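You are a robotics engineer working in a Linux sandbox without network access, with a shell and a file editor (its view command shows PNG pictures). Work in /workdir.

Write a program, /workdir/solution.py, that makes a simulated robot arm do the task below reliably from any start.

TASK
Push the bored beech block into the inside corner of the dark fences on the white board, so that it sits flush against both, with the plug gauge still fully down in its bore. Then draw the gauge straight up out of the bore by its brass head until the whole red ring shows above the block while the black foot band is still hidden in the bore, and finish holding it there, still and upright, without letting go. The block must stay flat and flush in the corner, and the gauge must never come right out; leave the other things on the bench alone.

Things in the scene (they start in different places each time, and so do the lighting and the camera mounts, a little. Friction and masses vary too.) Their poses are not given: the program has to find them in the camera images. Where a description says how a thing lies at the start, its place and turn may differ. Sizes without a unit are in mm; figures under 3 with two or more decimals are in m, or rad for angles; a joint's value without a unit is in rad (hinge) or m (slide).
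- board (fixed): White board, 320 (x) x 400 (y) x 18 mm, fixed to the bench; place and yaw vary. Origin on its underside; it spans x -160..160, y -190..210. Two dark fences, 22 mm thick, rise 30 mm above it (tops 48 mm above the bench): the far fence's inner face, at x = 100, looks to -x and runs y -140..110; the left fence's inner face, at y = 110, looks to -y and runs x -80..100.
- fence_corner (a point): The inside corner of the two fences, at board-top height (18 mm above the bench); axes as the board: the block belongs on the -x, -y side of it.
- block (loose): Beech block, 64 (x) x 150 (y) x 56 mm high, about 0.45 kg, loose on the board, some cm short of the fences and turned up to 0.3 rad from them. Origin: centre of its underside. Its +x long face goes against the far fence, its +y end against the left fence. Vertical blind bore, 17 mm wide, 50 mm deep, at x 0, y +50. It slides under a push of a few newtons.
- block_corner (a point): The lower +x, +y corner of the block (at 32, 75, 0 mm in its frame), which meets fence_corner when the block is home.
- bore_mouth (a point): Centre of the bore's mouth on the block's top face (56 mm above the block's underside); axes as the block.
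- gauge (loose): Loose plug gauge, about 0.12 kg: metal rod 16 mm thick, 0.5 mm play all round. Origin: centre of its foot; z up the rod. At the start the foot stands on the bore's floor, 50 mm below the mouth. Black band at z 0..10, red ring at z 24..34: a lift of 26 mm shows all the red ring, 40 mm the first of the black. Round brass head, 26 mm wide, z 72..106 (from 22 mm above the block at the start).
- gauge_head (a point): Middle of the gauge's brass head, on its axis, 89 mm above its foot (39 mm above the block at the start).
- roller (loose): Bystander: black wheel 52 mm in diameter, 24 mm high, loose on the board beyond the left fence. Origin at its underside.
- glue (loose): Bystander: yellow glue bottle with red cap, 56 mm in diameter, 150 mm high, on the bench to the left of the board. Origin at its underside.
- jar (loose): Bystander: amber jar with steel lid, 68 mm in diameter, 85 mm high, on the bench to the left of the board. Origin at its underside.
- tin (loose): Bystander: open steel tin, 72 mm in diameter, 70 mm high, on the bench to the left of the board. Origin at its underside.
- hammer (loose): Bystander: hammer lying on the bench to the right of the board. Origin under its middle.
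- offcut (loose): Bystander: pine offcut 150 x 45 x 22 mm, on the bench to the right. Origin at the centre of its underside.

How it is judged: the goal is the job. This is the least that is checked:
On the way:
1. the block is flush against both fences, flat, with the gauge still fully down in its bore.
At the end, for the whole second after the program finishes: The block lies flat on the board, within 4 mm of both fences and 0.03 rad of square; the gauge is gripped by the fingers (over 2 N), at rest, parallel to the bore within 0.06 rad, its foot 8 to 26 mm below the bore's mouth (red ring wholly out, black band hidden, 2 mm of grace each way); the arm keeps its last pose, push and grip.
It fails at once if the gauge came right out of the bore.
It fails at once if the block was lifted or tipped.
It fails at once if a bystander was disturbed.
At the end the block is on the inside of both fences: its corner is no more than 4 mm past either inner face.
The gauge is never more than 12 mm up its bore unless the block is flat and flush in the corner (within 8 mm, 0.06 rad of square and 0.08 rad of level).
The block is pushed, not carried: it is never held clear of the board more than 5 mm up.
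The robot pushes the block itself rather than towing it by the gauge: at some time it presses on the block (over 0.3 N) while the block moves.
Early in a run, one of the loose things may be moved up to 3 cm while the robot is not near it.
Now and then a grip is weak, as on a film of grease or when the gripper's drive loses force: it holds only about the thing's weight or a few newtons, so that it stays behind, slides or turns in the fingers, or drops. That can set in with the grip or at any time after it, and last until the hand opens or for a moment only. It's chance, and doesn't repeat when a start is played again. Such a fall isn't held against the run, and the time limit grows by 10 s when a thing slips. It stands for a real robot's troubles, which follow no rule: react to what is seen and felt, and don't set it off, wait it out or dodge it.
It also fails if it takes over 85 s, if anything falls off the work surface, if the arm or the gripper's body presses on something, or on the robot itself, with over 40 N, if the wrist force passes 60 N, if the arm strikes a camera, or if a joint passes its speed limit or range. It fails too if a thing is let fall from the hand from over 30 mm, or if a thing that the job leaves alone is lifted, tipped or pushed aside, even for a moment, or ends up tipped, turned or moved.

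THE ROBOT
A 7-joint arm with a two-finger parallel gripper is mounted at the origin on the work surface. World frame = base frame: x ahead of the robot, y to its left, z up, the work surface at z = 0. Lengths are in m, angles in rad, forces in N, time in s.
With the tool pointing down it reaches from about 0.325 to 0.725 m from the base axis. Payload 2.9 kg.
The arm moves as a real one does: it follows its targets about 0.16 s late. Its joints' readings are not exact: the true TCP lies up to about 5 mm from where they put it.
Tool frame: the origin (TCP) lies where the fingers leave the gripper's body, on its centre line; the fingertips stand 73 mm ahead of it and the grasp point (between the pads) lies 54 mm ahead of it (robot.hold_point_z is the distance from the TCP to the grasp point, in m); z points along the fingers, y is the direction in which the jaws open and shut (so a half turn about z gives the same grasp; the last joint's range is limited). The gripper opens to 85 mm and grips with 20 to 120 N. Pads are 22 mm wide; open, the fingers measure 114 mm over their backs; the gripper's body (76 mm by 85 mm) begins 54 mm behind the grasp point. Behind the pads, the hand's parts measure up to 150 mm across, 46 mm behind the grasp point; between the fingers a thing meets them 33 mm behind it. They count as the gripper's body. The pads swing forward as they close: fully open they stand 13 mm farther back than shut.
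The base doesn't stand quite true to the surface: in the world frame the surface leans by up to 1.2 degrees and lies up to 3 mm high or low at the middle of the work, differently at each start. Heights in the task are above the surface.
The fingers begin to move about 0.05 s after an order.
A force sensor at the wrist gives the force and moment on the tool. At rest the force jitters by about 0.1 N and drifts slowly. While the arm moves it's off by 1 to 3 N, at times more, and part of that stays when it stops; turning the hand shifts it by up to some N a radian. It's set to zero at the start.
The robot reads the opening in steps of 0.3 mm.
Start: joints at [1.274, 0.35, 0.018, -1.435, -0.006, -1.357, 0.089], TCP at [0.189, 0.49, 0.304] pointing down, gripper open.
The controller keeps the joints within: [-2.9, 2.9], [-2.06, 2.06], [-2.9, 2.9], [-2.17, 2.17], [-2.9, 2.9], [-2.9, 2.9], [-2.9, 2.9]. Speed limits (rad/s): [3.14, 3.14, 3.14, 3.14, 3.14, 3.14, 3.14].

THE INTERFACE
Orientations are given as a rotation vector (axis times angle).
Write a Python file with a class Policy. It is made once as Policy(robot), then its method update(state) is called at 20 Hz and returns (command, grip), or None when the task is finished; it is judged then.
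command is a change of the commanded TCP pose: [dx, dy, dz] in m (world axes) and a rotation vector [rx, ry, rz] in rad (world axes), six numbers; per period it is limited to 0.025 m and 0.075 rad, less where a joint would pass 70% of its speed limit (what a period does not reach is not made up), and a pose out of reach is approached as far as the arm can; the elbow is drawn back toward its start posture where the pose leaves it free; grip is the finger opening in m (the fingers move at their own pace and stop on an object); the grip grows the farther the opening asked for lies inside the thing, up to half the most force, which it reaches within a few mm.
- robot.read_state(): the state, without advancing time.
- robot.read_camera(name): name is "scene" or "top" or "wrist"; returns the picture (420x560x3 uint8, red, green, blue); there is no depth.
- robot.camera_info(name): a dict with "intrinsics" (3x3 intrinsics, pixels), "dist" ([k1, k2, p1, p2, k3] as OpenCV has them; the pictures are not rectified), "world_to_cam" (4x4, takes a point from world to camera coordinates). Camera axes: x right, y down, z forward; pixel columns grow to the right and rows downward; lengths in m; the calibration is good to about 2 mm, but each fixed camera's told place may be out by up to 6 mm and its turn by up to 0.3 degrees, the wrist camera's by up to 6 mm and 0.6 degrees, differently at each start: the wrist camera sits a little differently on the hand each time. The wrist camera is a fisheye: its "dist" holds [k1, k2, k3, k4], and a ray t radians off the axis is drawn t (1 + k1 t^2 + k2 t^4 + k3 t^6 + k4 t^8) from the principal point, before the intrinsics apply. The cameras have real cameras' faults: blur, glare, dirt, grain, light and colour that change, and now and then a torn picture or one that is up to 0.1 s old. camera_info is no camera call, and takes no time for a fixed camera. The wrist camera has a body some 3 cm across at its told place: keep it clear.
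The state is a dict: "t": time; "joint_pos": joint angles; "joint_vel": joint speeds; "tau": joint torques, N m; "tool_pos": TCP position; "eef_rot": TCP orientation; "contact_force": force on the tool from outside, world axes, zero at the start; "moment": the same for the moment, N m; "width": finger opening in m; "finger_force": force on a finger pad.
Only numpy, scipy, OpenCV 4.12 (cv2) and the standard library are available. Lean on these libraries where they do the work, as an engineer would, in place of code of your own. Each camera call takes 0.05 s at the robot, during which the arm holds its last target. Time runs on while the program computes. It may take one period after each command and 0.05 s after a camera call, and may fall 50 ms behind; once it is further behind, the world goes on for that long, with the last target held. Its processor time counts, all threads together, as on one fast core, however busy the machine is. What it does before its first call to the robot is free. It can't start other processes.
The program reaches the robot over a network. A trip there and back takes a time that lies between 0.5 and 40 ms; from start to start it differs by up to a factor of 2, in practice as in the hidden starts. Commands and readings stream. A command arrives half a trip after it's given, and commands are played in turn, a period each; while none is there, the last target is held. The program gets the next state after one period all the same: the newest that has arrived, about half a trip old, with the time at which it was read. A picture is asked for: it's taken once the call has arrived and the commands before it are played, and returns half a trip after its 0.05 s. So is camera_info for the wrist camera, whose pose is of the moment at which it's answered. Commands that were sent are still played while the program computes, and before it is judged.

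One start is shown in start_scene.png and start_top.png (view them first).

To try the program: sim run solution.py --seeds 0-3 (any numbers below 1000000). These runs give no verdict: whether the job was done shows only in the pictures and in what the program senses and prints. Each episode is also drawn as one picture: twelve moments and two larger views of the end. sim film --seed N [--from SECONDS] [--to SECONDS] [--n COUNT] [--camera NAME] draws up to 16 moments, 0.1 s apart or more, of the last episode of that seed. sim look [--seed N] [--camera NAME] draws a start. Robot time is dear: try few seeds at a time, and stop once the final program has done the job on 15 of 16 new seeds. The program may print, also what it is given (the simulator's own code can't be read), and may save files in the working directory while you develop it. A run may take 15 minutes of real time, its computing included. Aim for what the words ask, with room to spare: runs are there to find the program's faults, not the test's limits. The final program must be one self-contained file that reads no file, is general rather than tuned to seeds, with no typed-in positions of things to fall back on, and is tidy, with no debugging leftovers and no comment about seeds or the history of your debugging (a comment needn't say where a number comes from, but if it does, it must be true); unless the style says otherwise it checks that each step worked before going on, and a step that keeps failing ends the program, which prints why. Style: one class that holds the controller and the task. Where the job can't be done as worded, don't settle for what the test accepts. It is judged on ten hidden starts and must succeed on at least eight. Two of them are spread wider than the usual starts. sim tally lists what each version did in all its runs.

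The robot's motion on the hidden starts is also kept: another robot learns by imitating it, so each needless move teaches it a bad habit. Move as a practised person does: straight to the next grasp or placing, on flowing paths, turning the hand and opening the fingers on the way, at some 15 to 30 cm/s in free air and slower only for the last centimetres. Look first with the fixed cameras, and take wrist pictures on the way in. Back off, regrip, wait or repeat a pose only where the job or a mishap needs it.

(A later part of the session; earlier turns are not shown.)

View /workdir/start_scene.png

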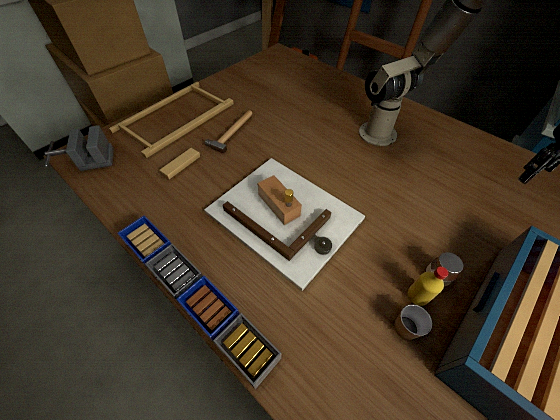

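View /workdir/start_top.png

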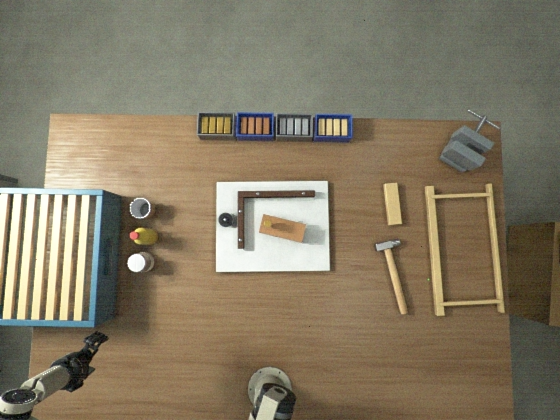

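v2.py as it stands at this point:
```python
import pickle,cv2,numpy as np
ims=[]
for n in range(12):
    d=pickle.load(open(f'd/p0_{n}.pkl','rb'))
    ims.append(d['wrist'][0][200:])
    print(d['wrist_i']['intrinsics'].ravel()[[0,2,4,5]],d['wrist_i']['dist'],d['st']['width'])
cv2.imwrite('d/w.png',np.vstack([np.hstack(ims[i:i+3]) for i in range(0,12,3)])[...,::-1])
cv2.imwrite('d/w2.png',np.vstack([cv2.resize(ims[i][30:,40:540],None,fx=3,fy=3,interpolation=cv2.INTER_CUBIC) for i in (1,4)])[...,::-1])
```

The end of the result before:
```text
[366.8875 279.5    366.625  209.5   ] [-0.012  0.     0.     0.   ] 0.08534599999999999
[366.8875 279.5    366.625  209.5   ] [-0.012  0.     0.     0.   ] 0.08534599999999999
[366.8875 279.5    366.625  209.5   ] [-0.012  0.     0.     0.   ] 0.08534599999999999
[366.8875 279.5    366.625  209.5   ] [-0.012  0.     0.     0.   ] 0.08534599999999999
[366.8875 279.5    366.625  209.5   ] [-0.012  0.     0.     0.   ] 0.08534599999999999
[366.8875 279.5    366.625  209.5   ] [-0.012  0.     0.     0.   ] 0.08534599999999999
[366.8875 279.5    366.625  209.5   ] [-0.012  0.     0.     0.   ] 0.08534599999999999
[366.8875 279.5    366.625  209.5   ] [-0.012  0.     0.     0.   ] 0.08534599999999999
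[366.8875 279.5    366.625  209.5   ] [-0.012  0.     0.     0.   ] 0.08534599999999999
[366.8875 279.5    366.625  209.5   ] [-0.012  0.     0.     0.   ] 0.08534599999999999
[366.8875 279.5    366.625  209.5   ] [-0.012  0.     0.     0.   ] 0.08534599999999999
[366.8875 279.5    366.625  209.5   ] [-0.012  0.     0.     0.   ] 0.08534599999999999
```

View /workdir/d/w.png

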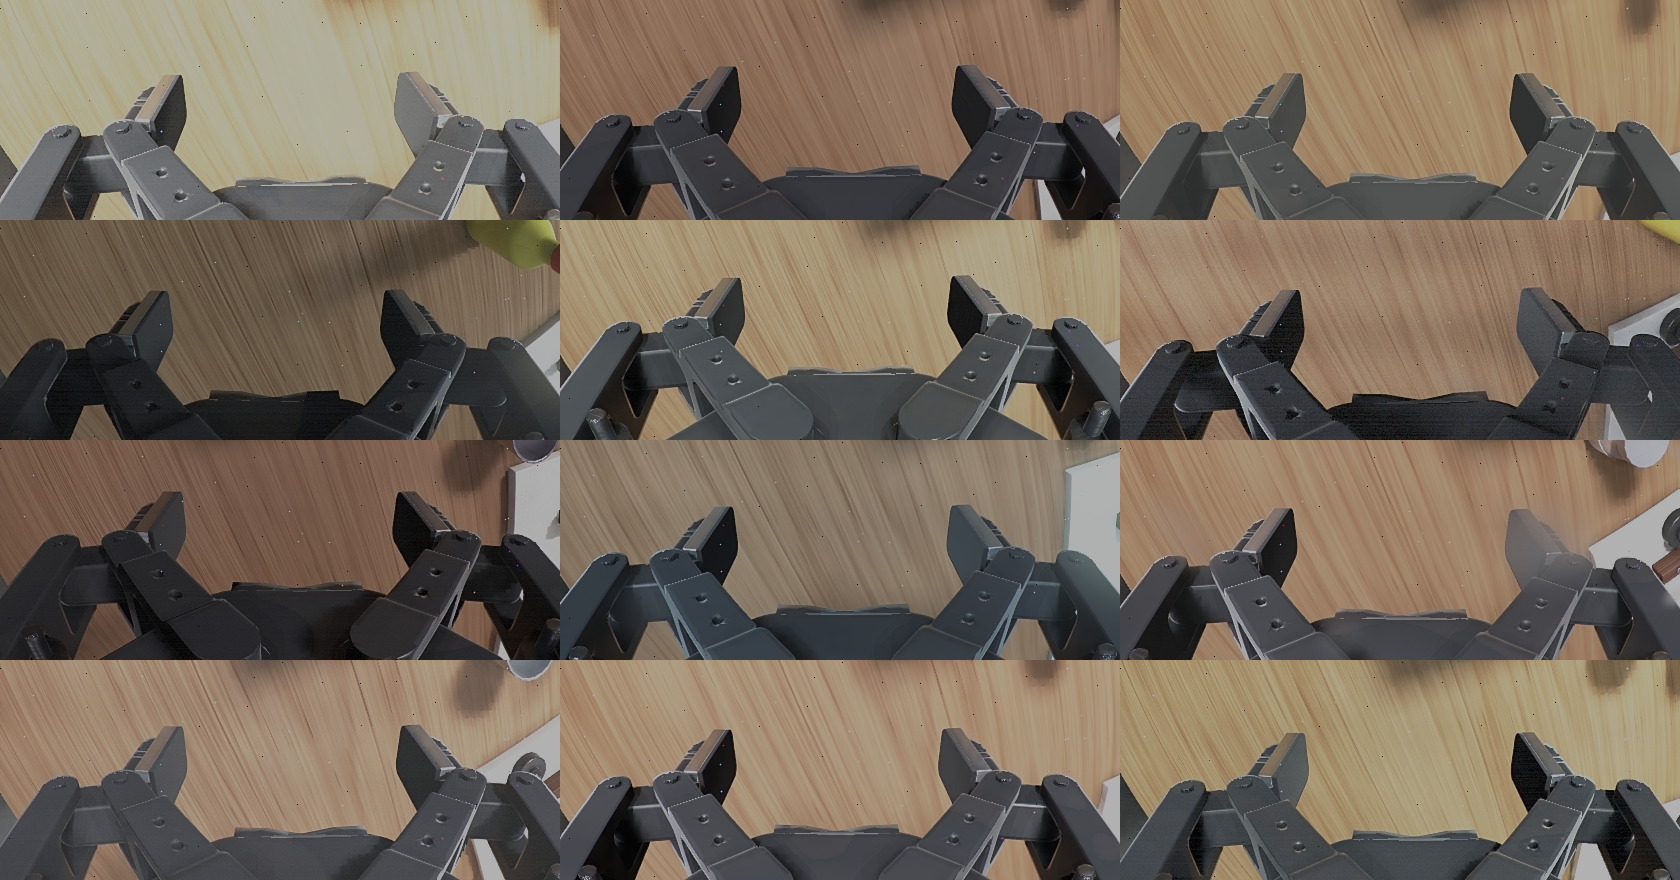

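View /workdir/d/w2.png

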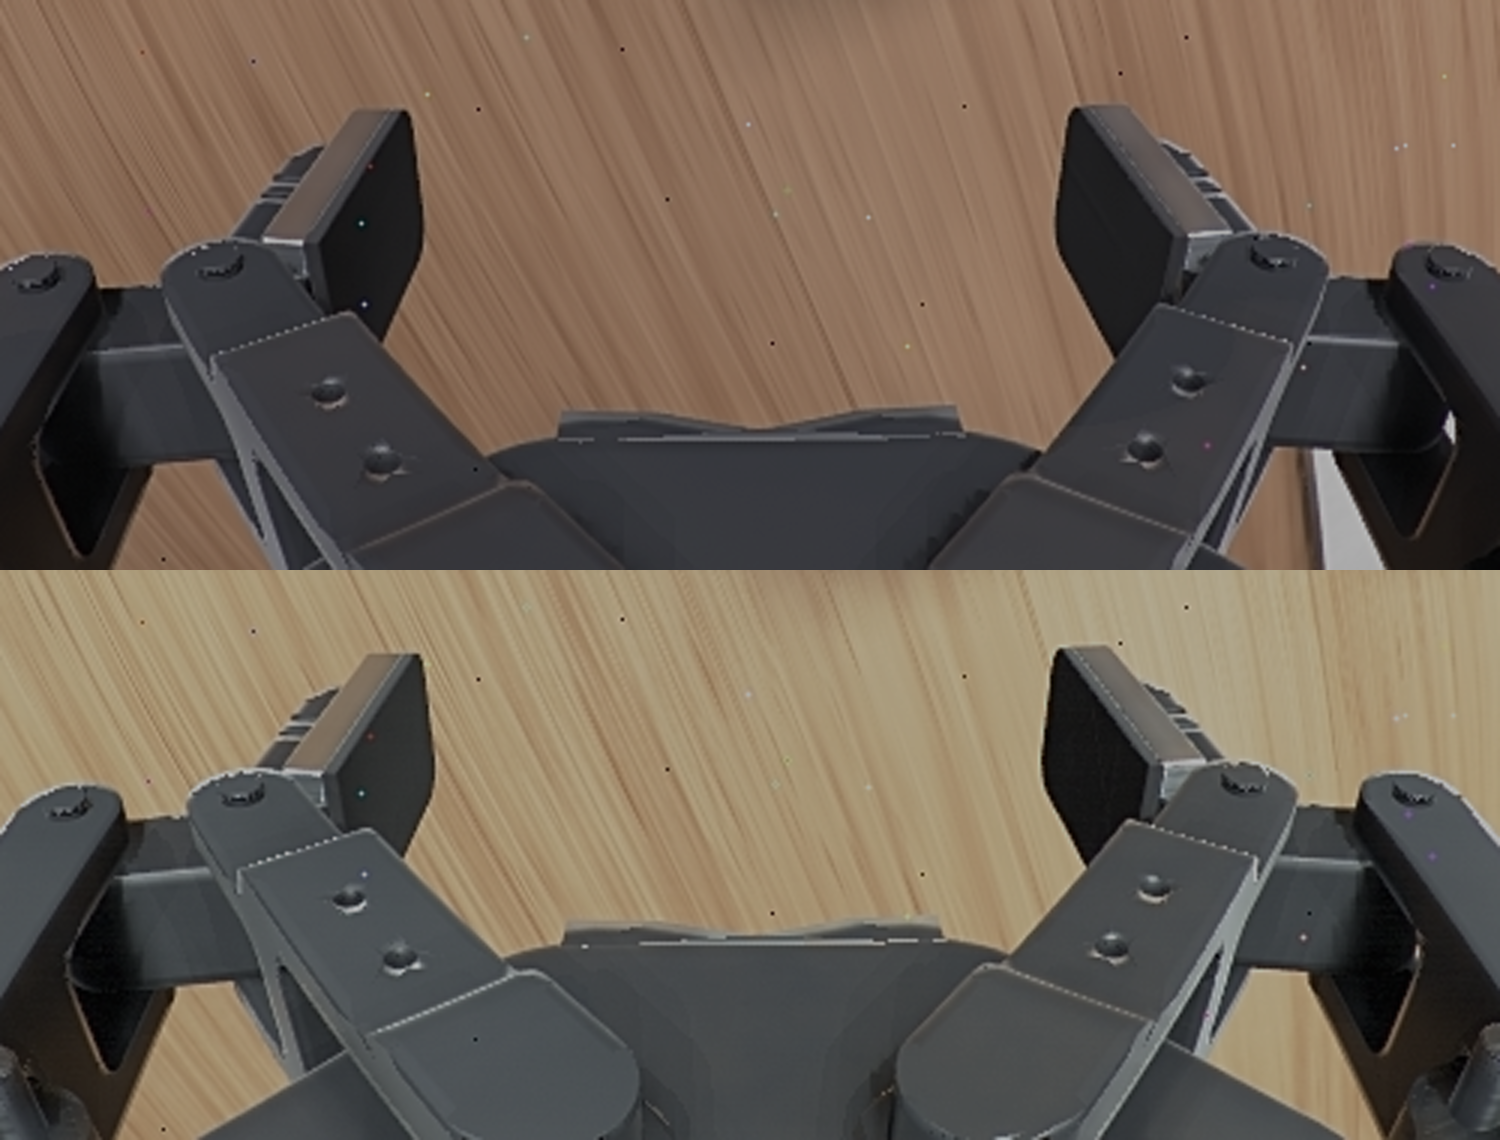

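```bash
cd /workdir; cat > solution.py <<'E'
"""Push the bored block into the fence corner, then draw its plug gauge part way up.

The open fingers straddle the block's free corner and push it home in one stroke, ending on
force. The hand then hops to the gauge, grips its head and lifts it until the red ring shows.
Poses come from fitting the known box edges of fences, block and finger pads to the pictures.
"""
import itertools

import cv2
import numpy as np
from scipy.optimize import least_squares
from scipy.spatial.transform import Rotation

MM = 1e-3
DT = 0.05

# Boxes are (low corner, high corner). The "corner frame" has its origin at the fences' inside
# corner, on the board's top, and the board's axes. A block "place" is (x, y, yaw) in that frame.
BOARD_THICKNESS = 18 * MM
BOARD_BOX = np.array([[-260, -300, -18], [60, 100, 0]]) * MM
FENCE_BOXES = np.array([[[0, -250, 0], [22, 22, 30]], [[-180, 0, 0], [0, 22, 30]]]) * MM
BLOCK_BOX = np.array([[-32, -75, 0], [32, 75, 56]]) * MM
GAUGE_BOX = np.array([[-17, 33, 56], [17, 67, 116]]) * MM       # with a margin, block frame
HOME = np.array([-32 * MM, -75 * MM, 0.0])

# The open hand, in the tool frame.
OPEN = 0.085
PAD_BOXES = np.array([[[-11, 42.7, 22.5], [11, 50, 60]], [[-11, -50, 22.5], [11, -42.7, 60]]]) * MM
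HAND_BOXES = np.array([[[-14, 40, 0], [14, 62, 63]], [[-14, -62, 0], [14, -40, 63]],
                       [[-24, -85, -60], [24, 85, 23]]]) * MM   # with a margin

# What a pixel shows, and the mix of log(red, green, blue) that rises from one to the other.
OTHER, BOARD, FENCE, BLOCK = range(4)
CONTRAST = np.zeros((4, 4, 3))
CONTRAST[FENCE, BOARD] = (0, 0.5, 0.5)
CONTRAST[BOARD, BLOCK] = (1, 0, -1)
CONTRAST[FENCE, BLOCK] = (0.5, 0.5, 0)
CONTRAST -= CONTRAST.transpose(1, 0, 2).copy()

# All pictures are rectified to this pinhole camera.
SIZE = (720, 540)
PINHOLE = np.array([[360.0, 0, 359.5], [0, 360.0, 269.5], [0, 0, 1]])


def pose(position=(0, 0, 0), rotvec=(0, 0, 0)):
    matrix = np.eye(4)
    matrix[:3, :3] = cv2.Rodrigues(np.array(rotvec, float))[0]
    matrix[:3, 3] = position
    return matrix


def planar(place):
    return pose((place[0], place[1], 0), (0, 0, place[2]))


def apply(matrix, points):
    return points @ matrix[:3, :3].T + matrix[:3, 3]


def project(to_camera, points):
    rays = apply(to_camera, points) @ PINHOLE.T
    return rays[..., :2] / np.maximum(rays[..., 2:], 1e-6)


def sample(image, pixels):
    return cv2.remap(image, pixels.astype(np.float32), None, cv2.INTER_LINEAR,
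                     borderValue=(np.nan,) * 3)


def corners(box):
    return np.array(list(itertools.product(*box.T)))


def line_points(start, end, spacing):
    """Points along a line, clear of its ends, each paired with a point a little farther on."""
    start, end = np.array(start), np.array(end)
    length = np.linalg.norm(end - start)
    count = max(2, int(length / spacing))
    shares = (np.arange(count) + 1) / (count + 1)
    return start + (shares[:, None] + [0, MM / length])[..., None] * (end - start)


def edge_points(box, spacing):
    return np.concatenate([line_points(a, b, spacing)
                           for a, b in itertools.combinations(corners(box), 2)
                           if np.count_nonzero(a - b) == 1])


class Policy:
    def __init__(self, robot):
        self.robot = robot
        self.fence_edges = np.concatenate([edge_points(box, 8 * MM) for box in FENCE_BOXES])
        self.block_edges = edge_points(BLOCK_BOX, 5 * MM)
        self.lenses = {}
        self.cameras = {}
        for name in ("top", "scene", "wrist"):
            info = robot.camera_info(name)
            model = cv2.fisheye if name == "wrist" else cv2
            self.lenses[name] = model.initUndistortRectifyMap(
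                info["intrinsics"], info["dist"], np.eye(3), PINHOLE, SIZE, cv2.CV_16SC2)
            self.cameras[name] = info["world_to_cam"]

    # ---------------------------------------------------------------- vision

    def picture(self, name):
        """A rectified, lightly smoothed picture in log colour; NaN outside the camera's view."""
        image = self.robot.read_camera(name)
        if name == "wrist":
            image = cv2.medianBlur(image, 3)
        image = cv2.GaussianBlur(cv2.log(image.astype(np.float32) + 25), (5, 5), 0.8)
        return cv2.remap(image, *self.lenses[name], cv2.INTER_LINEAR, borderValue=(np.nan,) * 3)

    @staticmethod
    def search(views, frame, low, high, yaws, boxes, contrast, cell):
        """Coarse (x, y, yaw) in `frame` of a shape made of boxes that stands out from the board.

        Each view is flattened onto the plane through the shape's middle and correlated with the
        shape's outline as that camera would see it.
        """
        height = boxes[..., 2].mean()
        reach = int(np.linalg.norm(np.abs(boxes[..., :2]).max(axis=(0, 1))) / cell) + 8
        size = np.round((np.subtract(high, low)) / cell).astype(int) + 2 * reach + 1
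        grid = np.array([[cell, 0, low[0] - reach * cell], [0, cell, low[1] - reach * cell],
                         [0, 0, height], [0, 0, 1]])
        middle = np.append(np.add(low, high) / 2, height)
        rim = np.ones((2 * int(0.012 / cell) + 1,) * 2, np.uint8)
        scores = 0
        for image, to_camera in views:
            flat = cv2.warpPerspective(image, PINHOLE @ (to_camera @ frame)[:3] @ grid, tuple(size),
                                       flags=cv2.INTER_LINEAR | cv2.WARP_INVERSE_MAP,
                                       borderValue=(np.nan,) * 3) @ np.float32(contrast)
            flat = np.nan_to_num(flat - np.nanmedian(flat))
            eye = np.linalg.inv(to_camera @ frame)[:3, 3] - middle
            layers = []
            for yaw in yaws:
                shape = np.zeros((2 * reach + 1,) * 2, np.uint8)
                for box in boxes:
                    points = apply(pose((0, 0, -height), (0, 0, yaw)), corners(box))
                    points = eye + (points - eye) * eye[2] / (eye[2] - points[:, 2:])
                    outline = np.round(points[:, :2] / cell + reach).astype(np.int32)
                    cv2.fillConvexPoly(shape, cv2.convexHull(outline), 1)
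                around = cv2.dilate(shape, rim) - shape
                template = np.float32(shape / shape.sum() - around / around.sum())
                layers.append(cv2.matchTemplate(flat, template, cv2.TM_CCORR))
            scores = scores + np.array(layers)
        layer, row, column = np.unravel_index(np.argmax(scores), scores.shape)
        return np.array([low[0] + column * cell, low[1] + row * cell, yaws[layer]])

    @staticmethod
    def ray_cast(pixels, solids):
        """What each pixel shows, given solids as (kind, box, box frame to camera)."""
        rays = np.column_stack([pixels, np.ones(len(pixels))]) @ np.linalg.inv(PINHOLE).T
        kinds = np.full(len(pixels), OTHER)
        nearest = np.full(len(pixels), np.inf)
        for kind, box, to_camera in solids:
            eye = np.linalg.inv(to_camera)[:3, 3]
            first, second = (box - eye)[:, None] / (rays @ to_camera[:3, :3] + 1e-12)
            enter = np.minimum(first, second).max(axis=1)
            hit = (enter > 0) & (enter < np.maximum(first, second).min(axis=1)) & (enter < nearest)
            kinds[hit], nearest[hit] = kind, enter[hit]
        return kinds

    @staticmethod
    def normals(pairs):
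        along = pairs[:, 1] - pairs[:, 0]
        return along[:, ::-1] * [-1, 1] / (np.linalg.norm(along, axis=1, keepdims=True) + 1e-12)

    @staticmethod
    def find_edges(image, pixels, normals, contrast, reach):
        """The steepest rise of `contrast` across each pixel: where it is, and whether it's clear."""
        steps = np.arange(-reach - 2, reach + 3)
        strip = sample(image, pixels[:, None] + steps[:, None] * normals[:, None])
        profile = np.einsum("nsc,nc->ns", strip, contrast)
        slope = np.nan_to_num(profile[:, 2:] - profile[:, :-2])
        peak = np.argmax(slope[:, 1:-1] * (1 - 0.3 * np.abs(steps[2:-2]) / reach), axis=1) + 1
        before, top, after = (slope[np.arange(len(peak)), peak + k] for k in (-1, 0, 1))
        shift = np.clip((after - before) / np.maximum(4 * top - 2 * before - 2 * after, 1e-6), -1, 1)
        in_view = np.isfinite(profile).all(axis=1)
        return pixels + (steps[peak + 1] + shift)[:, None] * normals, in_view, in_view & (top > 0.04)

    @staticmethod
    def solve(misfit, start, spread, scale):
        """Robust least squares on pixel misfits, with a prior of width `spread` about zero."""
        def residuals(scaled):
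            error = misfit(scaled * spread)
            return np.concatenate([scale * np.arcsinh(error / scale) / np.sqrt(1 + np.abs(error) / scale / 4), 1.5 * scaled])
        return least_squares(residuals, start / spread, method="lm", xtol=1e-3, ftol=1e-3).x * spread

    def fit_pads(self, image, mount):
        """Correct the wrist camera's mount (tool to camera) from the outline of the open pads."""
        lines = []
        for side in (1, -1):
            (back, _, root), (front, _, tip) = PAD_BOXES[0]
            inner, outer = side * PAD_BOXES[0, :, 1]
            path = [(back, inner, (root + tip) / 2), (back, inner, tip), (front, inner, tip),
                    (front, outer, tip)][::side]
            lines += [line_points(a, b, 1.5 * MM) for a, b in zip(path, path[1:])]
        points = np.concatenate(lines)
        contrast = np.tile([1.0, 0, 0], (len(points), 1))
        spread = np.array([3.5 * MM] * 3 + [0.004] * 3)
        change = np.zeros(6)

        def pairs(change):
            return project(pose(change[:3], change[3:]) @ mount, points)

        for reach in (20, 8, 4, 3):
            normals = self.normals(pairs(change))
            found, _, clear = self.find_edges(image, pairs(change)[:, 0], normals, contrast, reach)

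            def misfit(change):
                return np.sum((pairs(change)[:, 0] - found) * normals, axis=1)[clear]

            change = self.solve(misfit, change, spread, reach / 5)
        self.dbg = (pairs(change)[:, 0], found, clear, change)
        return pose(change[:3], change[3:]) @ mount, np.sum(np.abs(misfit(change)) < 1) / len(points)

    def fit_scene(self, image, to_camera, corner, place, reaches, hand=()):
        """Refine the corner frame and the block's place on one picture.

        Also returns the share of the expected fence or block outline that was found, whichever
        is less.
        """
        spread = np.array([20 * MM, 20 * MM, 6 * MM, 0.01, 0.01, 0.1, 20 * MM, 20 * MM, 0.2])
        change = np.zeros(9)
        on_block = np.repeat([False, True], [len(self.fence_edges), len(self.block_edges)])

        def frames(change):
            board = to_camera @ corner @ pose(change[:3], change[3:6])
            return board, board @ planar(place + change[6:])

        for reach in reaches:
            board, block = frames(change)
            pairs = np.concatenate([project(board, self.fence_edges), project(block, self.block_edges)])
            pixels, normals = pairs[:, 0], self.normals(pairs)
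            solids = [(BOARD, BOARD_BOX, board), (BLOCK, BLOCK_BOX, block), (OTHER, GAUGE_BOX, block),
                      *((FENCE, box, board) for box in FENCE_BOXES), *hand]
            sides = np.concatenate([pixels - 0.05 * normals, pixels + 0.05 * normals])
            behind, ahead = self.ray_cast(sides, solids).reshape(2, -1)
            contrast = CONTRAST[behind, ahead]
            found, in_view, clear = self.find_edges(image, pixels, normals, contrast, reach)
            expected = in_view & contrast.any(axis=1)
            used = expected & clear
            fence_points = self.fence_edges[used[~on_block], 0]
            block_points = self.block_edges[used[on_block], 0]

            def misfit(change):
                board, block = frames(change)
                model = np.concatenate([project(board, fence_points), project(block, block_points)])
                return np.sum((model - found[used]) * normals[used], axis=1)

            change = self.solve(misfit, change, spread, reach / 5)
        matched = used.copy()
        matched[used] = np.abs(misfit(change)) < 1.5
        share = min(matched[part].sum() / max(expected[part].sum(), 15) for part in (on_block, ~on_block))
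        self.dbg = (pixels[expected], found[expected], matched[expected], change)
        return corner @ pose(change[:3], change[3:6]), place + change[6:], share

    def find_block(self, views, corner):
        return self.search(views, corner, (-0.19, -0.24), (-0.02, -0.06), np.arange(-0.6, 0.61, 0.08),
                           BLOCK_BOX[None], CONTRAST[BOARD, BLOCK], 4 * MM)

    def survey(self):
        """Find the fences and the block with the fixed cameras; None if neither shows them."""
        views = [(self.picture(name), self.cameras[name]) for name in ("top", "scene")]
        bench = pose((0, 0, BOARD_THICKNESS))
        corner = bench @ planar(self.search(
            views, bench, (0.35, -0.25), (0.85, 0.4), np.arange(-0.7, 0.71, 0.05),
            FENCE_BOXES, CONTRAST[BOARD, FENCE], 6 * MM))
        place = self.find_block(views, corner)
        fits = []
        for view in views:
            fits.append(self.fit_scene(*view, corner, place, (6, 4, 2)))
            self.dbgs.append((view[0], self.dbg))
        return corner, place, fits
E
cat > t1.py <<'E'
import pickle,cv2,numpy as np,time
cv2.setNumThreads(1)
from solution import *
np.set_printoptions(precision=3,suppress=True,linewidth=200)
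class Rb:
    def __init__(s,d): s.d=d
    def camera_info(s,n): return s.d[n+'_i']
    def read_camera(s,n): return s.d[n][0]
def draw(im,dbg,k=3,half=(80,65),c=None):
    px,f,m,_=dbg
    im=np.nan_to_num(np.exp(im)-25).clip(0,255).astype(np.uint8)
    c=px.mean(0).astype(int) if c is None else c
    o=c-half
    im=cv2.resize(im[o[1]:o[1]+2*half[1],o[0]:o[0]+2*half[0]],None,fx=k,fy=k,interpolation=cv2.INTER_CUBIC)
    for p,q,g in zip(px,f,m):
        cv2.circle(im,tuple(np.round((p-o+.5)*k-.5).astype(int)),1,(0,255,0) if g else (255,0,0),-1)
    return im
if __name__=='__main__':
  A=[];W=[];C=[]
  for n in range(12):
    d=pickle.load(open(f'd/p0_{n}.pkl','rb'));p=Policy(Rb(d));p.dbgs=[]
    t=time.process_time();c,pl,fits=p.survey();t=time.process_time()-t
    print(n,round(t,2),c[:3,3],pl)
    for c,pl,s in fits: print('   ',c[:3,3]*1e3,Rotation.from_matrix(c[:3,:3]).as_rotvec(),(pl-HOME)*[1e3,1e3,1],round(s,2))
    A+= [draw(*x,k=2,half=(100,75)) for x in p.dbgs]
    im=p.picture('wrist');m=p.cameras['wrist']@pose(d['st']['tool_pos'],d['st']['eef_rot'])
    m2,s=p.fit_pads(im,m);print('    pads',p.dbg[3]*1e3,s);C.append(p.dbg[3]*1e3)
    W.append(draw(im,p.dbg,k=2,half=(190,55),c=np.array([365,370])))
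  print(np.mean(C,0),np.std(C,0))
  cv2.imwrite('d/a.png',np.vstack([np.hstack(A[i:i+4]) for i in range(0,24,4)])[...,::-1])
  cv2.imwrite('d/w.png',np.vstack([np.hstack(W[i:i+2]) for i in range(0,12,2)])[...,::-1])
E
OMP_NUM_THREADS=1 python3 t1.py
```

View /workdir/d/a.png

View /workdir/d/w.png

```text
0 0.19 [0.674 0.002 0.018] [-0.094 -0.124  0.12 ]
    [681.069   2.868  17.307] [-0.    -0.001 -0.243] [-55.613 -50.22    0.136] 0.89
    [667.575  -2.675  15.428] [ 0.002  0.001 -0.241] [-57.724 -50.476   0.122] 0.98
    pads [-5.482 -5.505 -0.424  0.981 -1.019  0.619] 0.25
1 0.18 [0.614 0.044 0.018] [-0.114 -0.144 -0.2  ]
    [617.165  44.661  14.757] [ 0.    -0.002  0.044] [-87.184 -76.56   -0.2  ] 0.95
    [615.932  48.729  11.014] [ 0.004 -0.001  0.04 ] [-85.846 -76.384  -0.195] 0.98
    pads [-2.363  0.21  -0.754 -0.062 -0.477  0.062] 0.016666666666666666
2 0.19 [ 0.614 -0.058  0.018] [-0.098 -0.128 -0.28 ]
    [617.875 -59.869  14.7  ] [-0.    -0.003 -0.204] [-65.726 -62.009  -0.239] 1.0
    [610.149 -53.032  11.546] [ 0.004 -0.001 -0.198] [-65.19  -58.892  -0.258] 0.92
    pads [-2.578  0.222 -0.825 -0.074 -0.526  0.091] 0.03333333333333333
3 0.2 [0.668 0.134 0.018] [-0.106 -0.152 -0.04 ]
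    [669.549 140.336  14.774] [ 0.002 -0.002  0.22 ] [-74.38  -78.042   0.001] 0.83
    [676.392 129.7    10.294] [0.002 0.002 0.228] [-79.104 -78.161  -0.05 ] 0.99
    pads [ 5.791 -5.421 -0.903  0.917  1.049 -0.649] 0.23333333333333334
4 0.19 [ 0.698 -0.01   0.018] [-0.098 -0.148 -0.2  ]
    [702.214  -3.548  13.807] [ 0.    -0.003 -0.212] [-63.024 -79.332  -0.177] 0.97
    [697.164  -9.096  18.349] [-0.001  0.002 -0.207] [-66.719 -81.672  -0.186] 0.69
    pads [-1.602  0.109 -0.41  -0.031 -0.321  0.035] 0.016666666666666666
5 0.16 [0.632 0.128 0.018] [-0.086 -0.14  -0.12 ]
    [628.5   127.042  15.703] [ 0.001 -0.001 -0.066] [-49.347 -66.505  -0.089] 0.98
    [629.233 126.85   15.093] [ 0.003  0.001 -0.058] [-50.887 -66.784  -0.102] 1.0
    pads [-4.806 -4.565 -0.374  0.771 -0.836  0.55 ] 0.08333333333333333
6 0.16 [0.668 0.2   0.018] [-0.118 -0.148 -0.28 ]
    [671.384 206.154  15.374] [ 0.001  0.    -0.114] [-86.631 -76.23   -0.245] 0.96
    [670.133 202.91   14.704] [ 0.003  0.001 -0.101] [-89.228 -80.085  -0.255] 1.0
    pads [-4.132  0.032  0.679  0.024 -0.848  0.129] 0.03333333333333333
7 0.17 [0.662 0.194 0.018] [-0.11 -0.12  0.12]
    [665.721 198.876  15.615] [ 0.001 -0.003 -0.136] [-79.205 -50.413   0.16 ] 0.96
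    [654.759 202.488  16.517] [ 0.004  0.    -0.138] [-79.529 -52.751   0.187] 0.99
    pads [ 2.613  0.242 -0.872 -0.069  0.539 -0.07 ] 0.05
8 0.18 [0.62  0.188 0.018] [-0.086 -0.156 -0.04 ]
    [618.975 186.026  15.304] [ 0.001 -0.001  0.143] [-52.735 -78.321  -0.068] 0.95
    [620.888 187.663  11.691] [ 0.002 -0.     0.14 ] [-53.969 -79.264  -0.071] 0.84
    pads [-3.865  0.35  -1.281 -0.105 -0.783  0.102] 0.016666666666666666
9 0.17 [0.596 0.176 0.018] [-0.094 -0.12   0.2  ]
    [598.363 175.905  16.188] [ 0.001 -0.     0.139] [-59.529 -49.69    0.232] 0.95
    [587.909 176.937  12.236] [0.    0.    0.141] [-61.091 -50.657   0.236] 0.96
    pads [-2.607  0.237 -0.839 -0.072 -0.528  0.073] 0.016666666666666666
10 0.19 [0.728 0.014 0.018] [-0.11 -0.16  0.2 ]
    [726.181  12.094  14.499] [ 0.001 -0.004 -0.176] [-68.743 -93.781   0.203] 1.0
    [724.434  13.747  12.858] [ 0.004  0.    -0.178] [-70.89  -93.963   0.19 ] 0.93
    pads [ 5.618 -4.818 -0.798  0.826  1.08  -0.63 ] 0.2
11 0.18 [ 0.554 -0.016  0.018] [-0.114 -0.124 -0.2  ]
    [551.656 -15.631  15.257] [ 0.001 -0.001 -0.233] [-85.541 -51.793  -0.21 ] 0.96
    [553.958 -17.083  12.463] [ 0.002 -0.001 -0.236] [-84.348 -49.919  -0.208] 0.98
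    pads [ 0.119 -1.519 -1.352  0.184 -0.064 -0.198] 0.08333333333333333
[-1.108 -1.702 -0.679  0.274 -0.228  0.01 ] [3.696 2.443 0.504 0.432 0.701 0.364]
```

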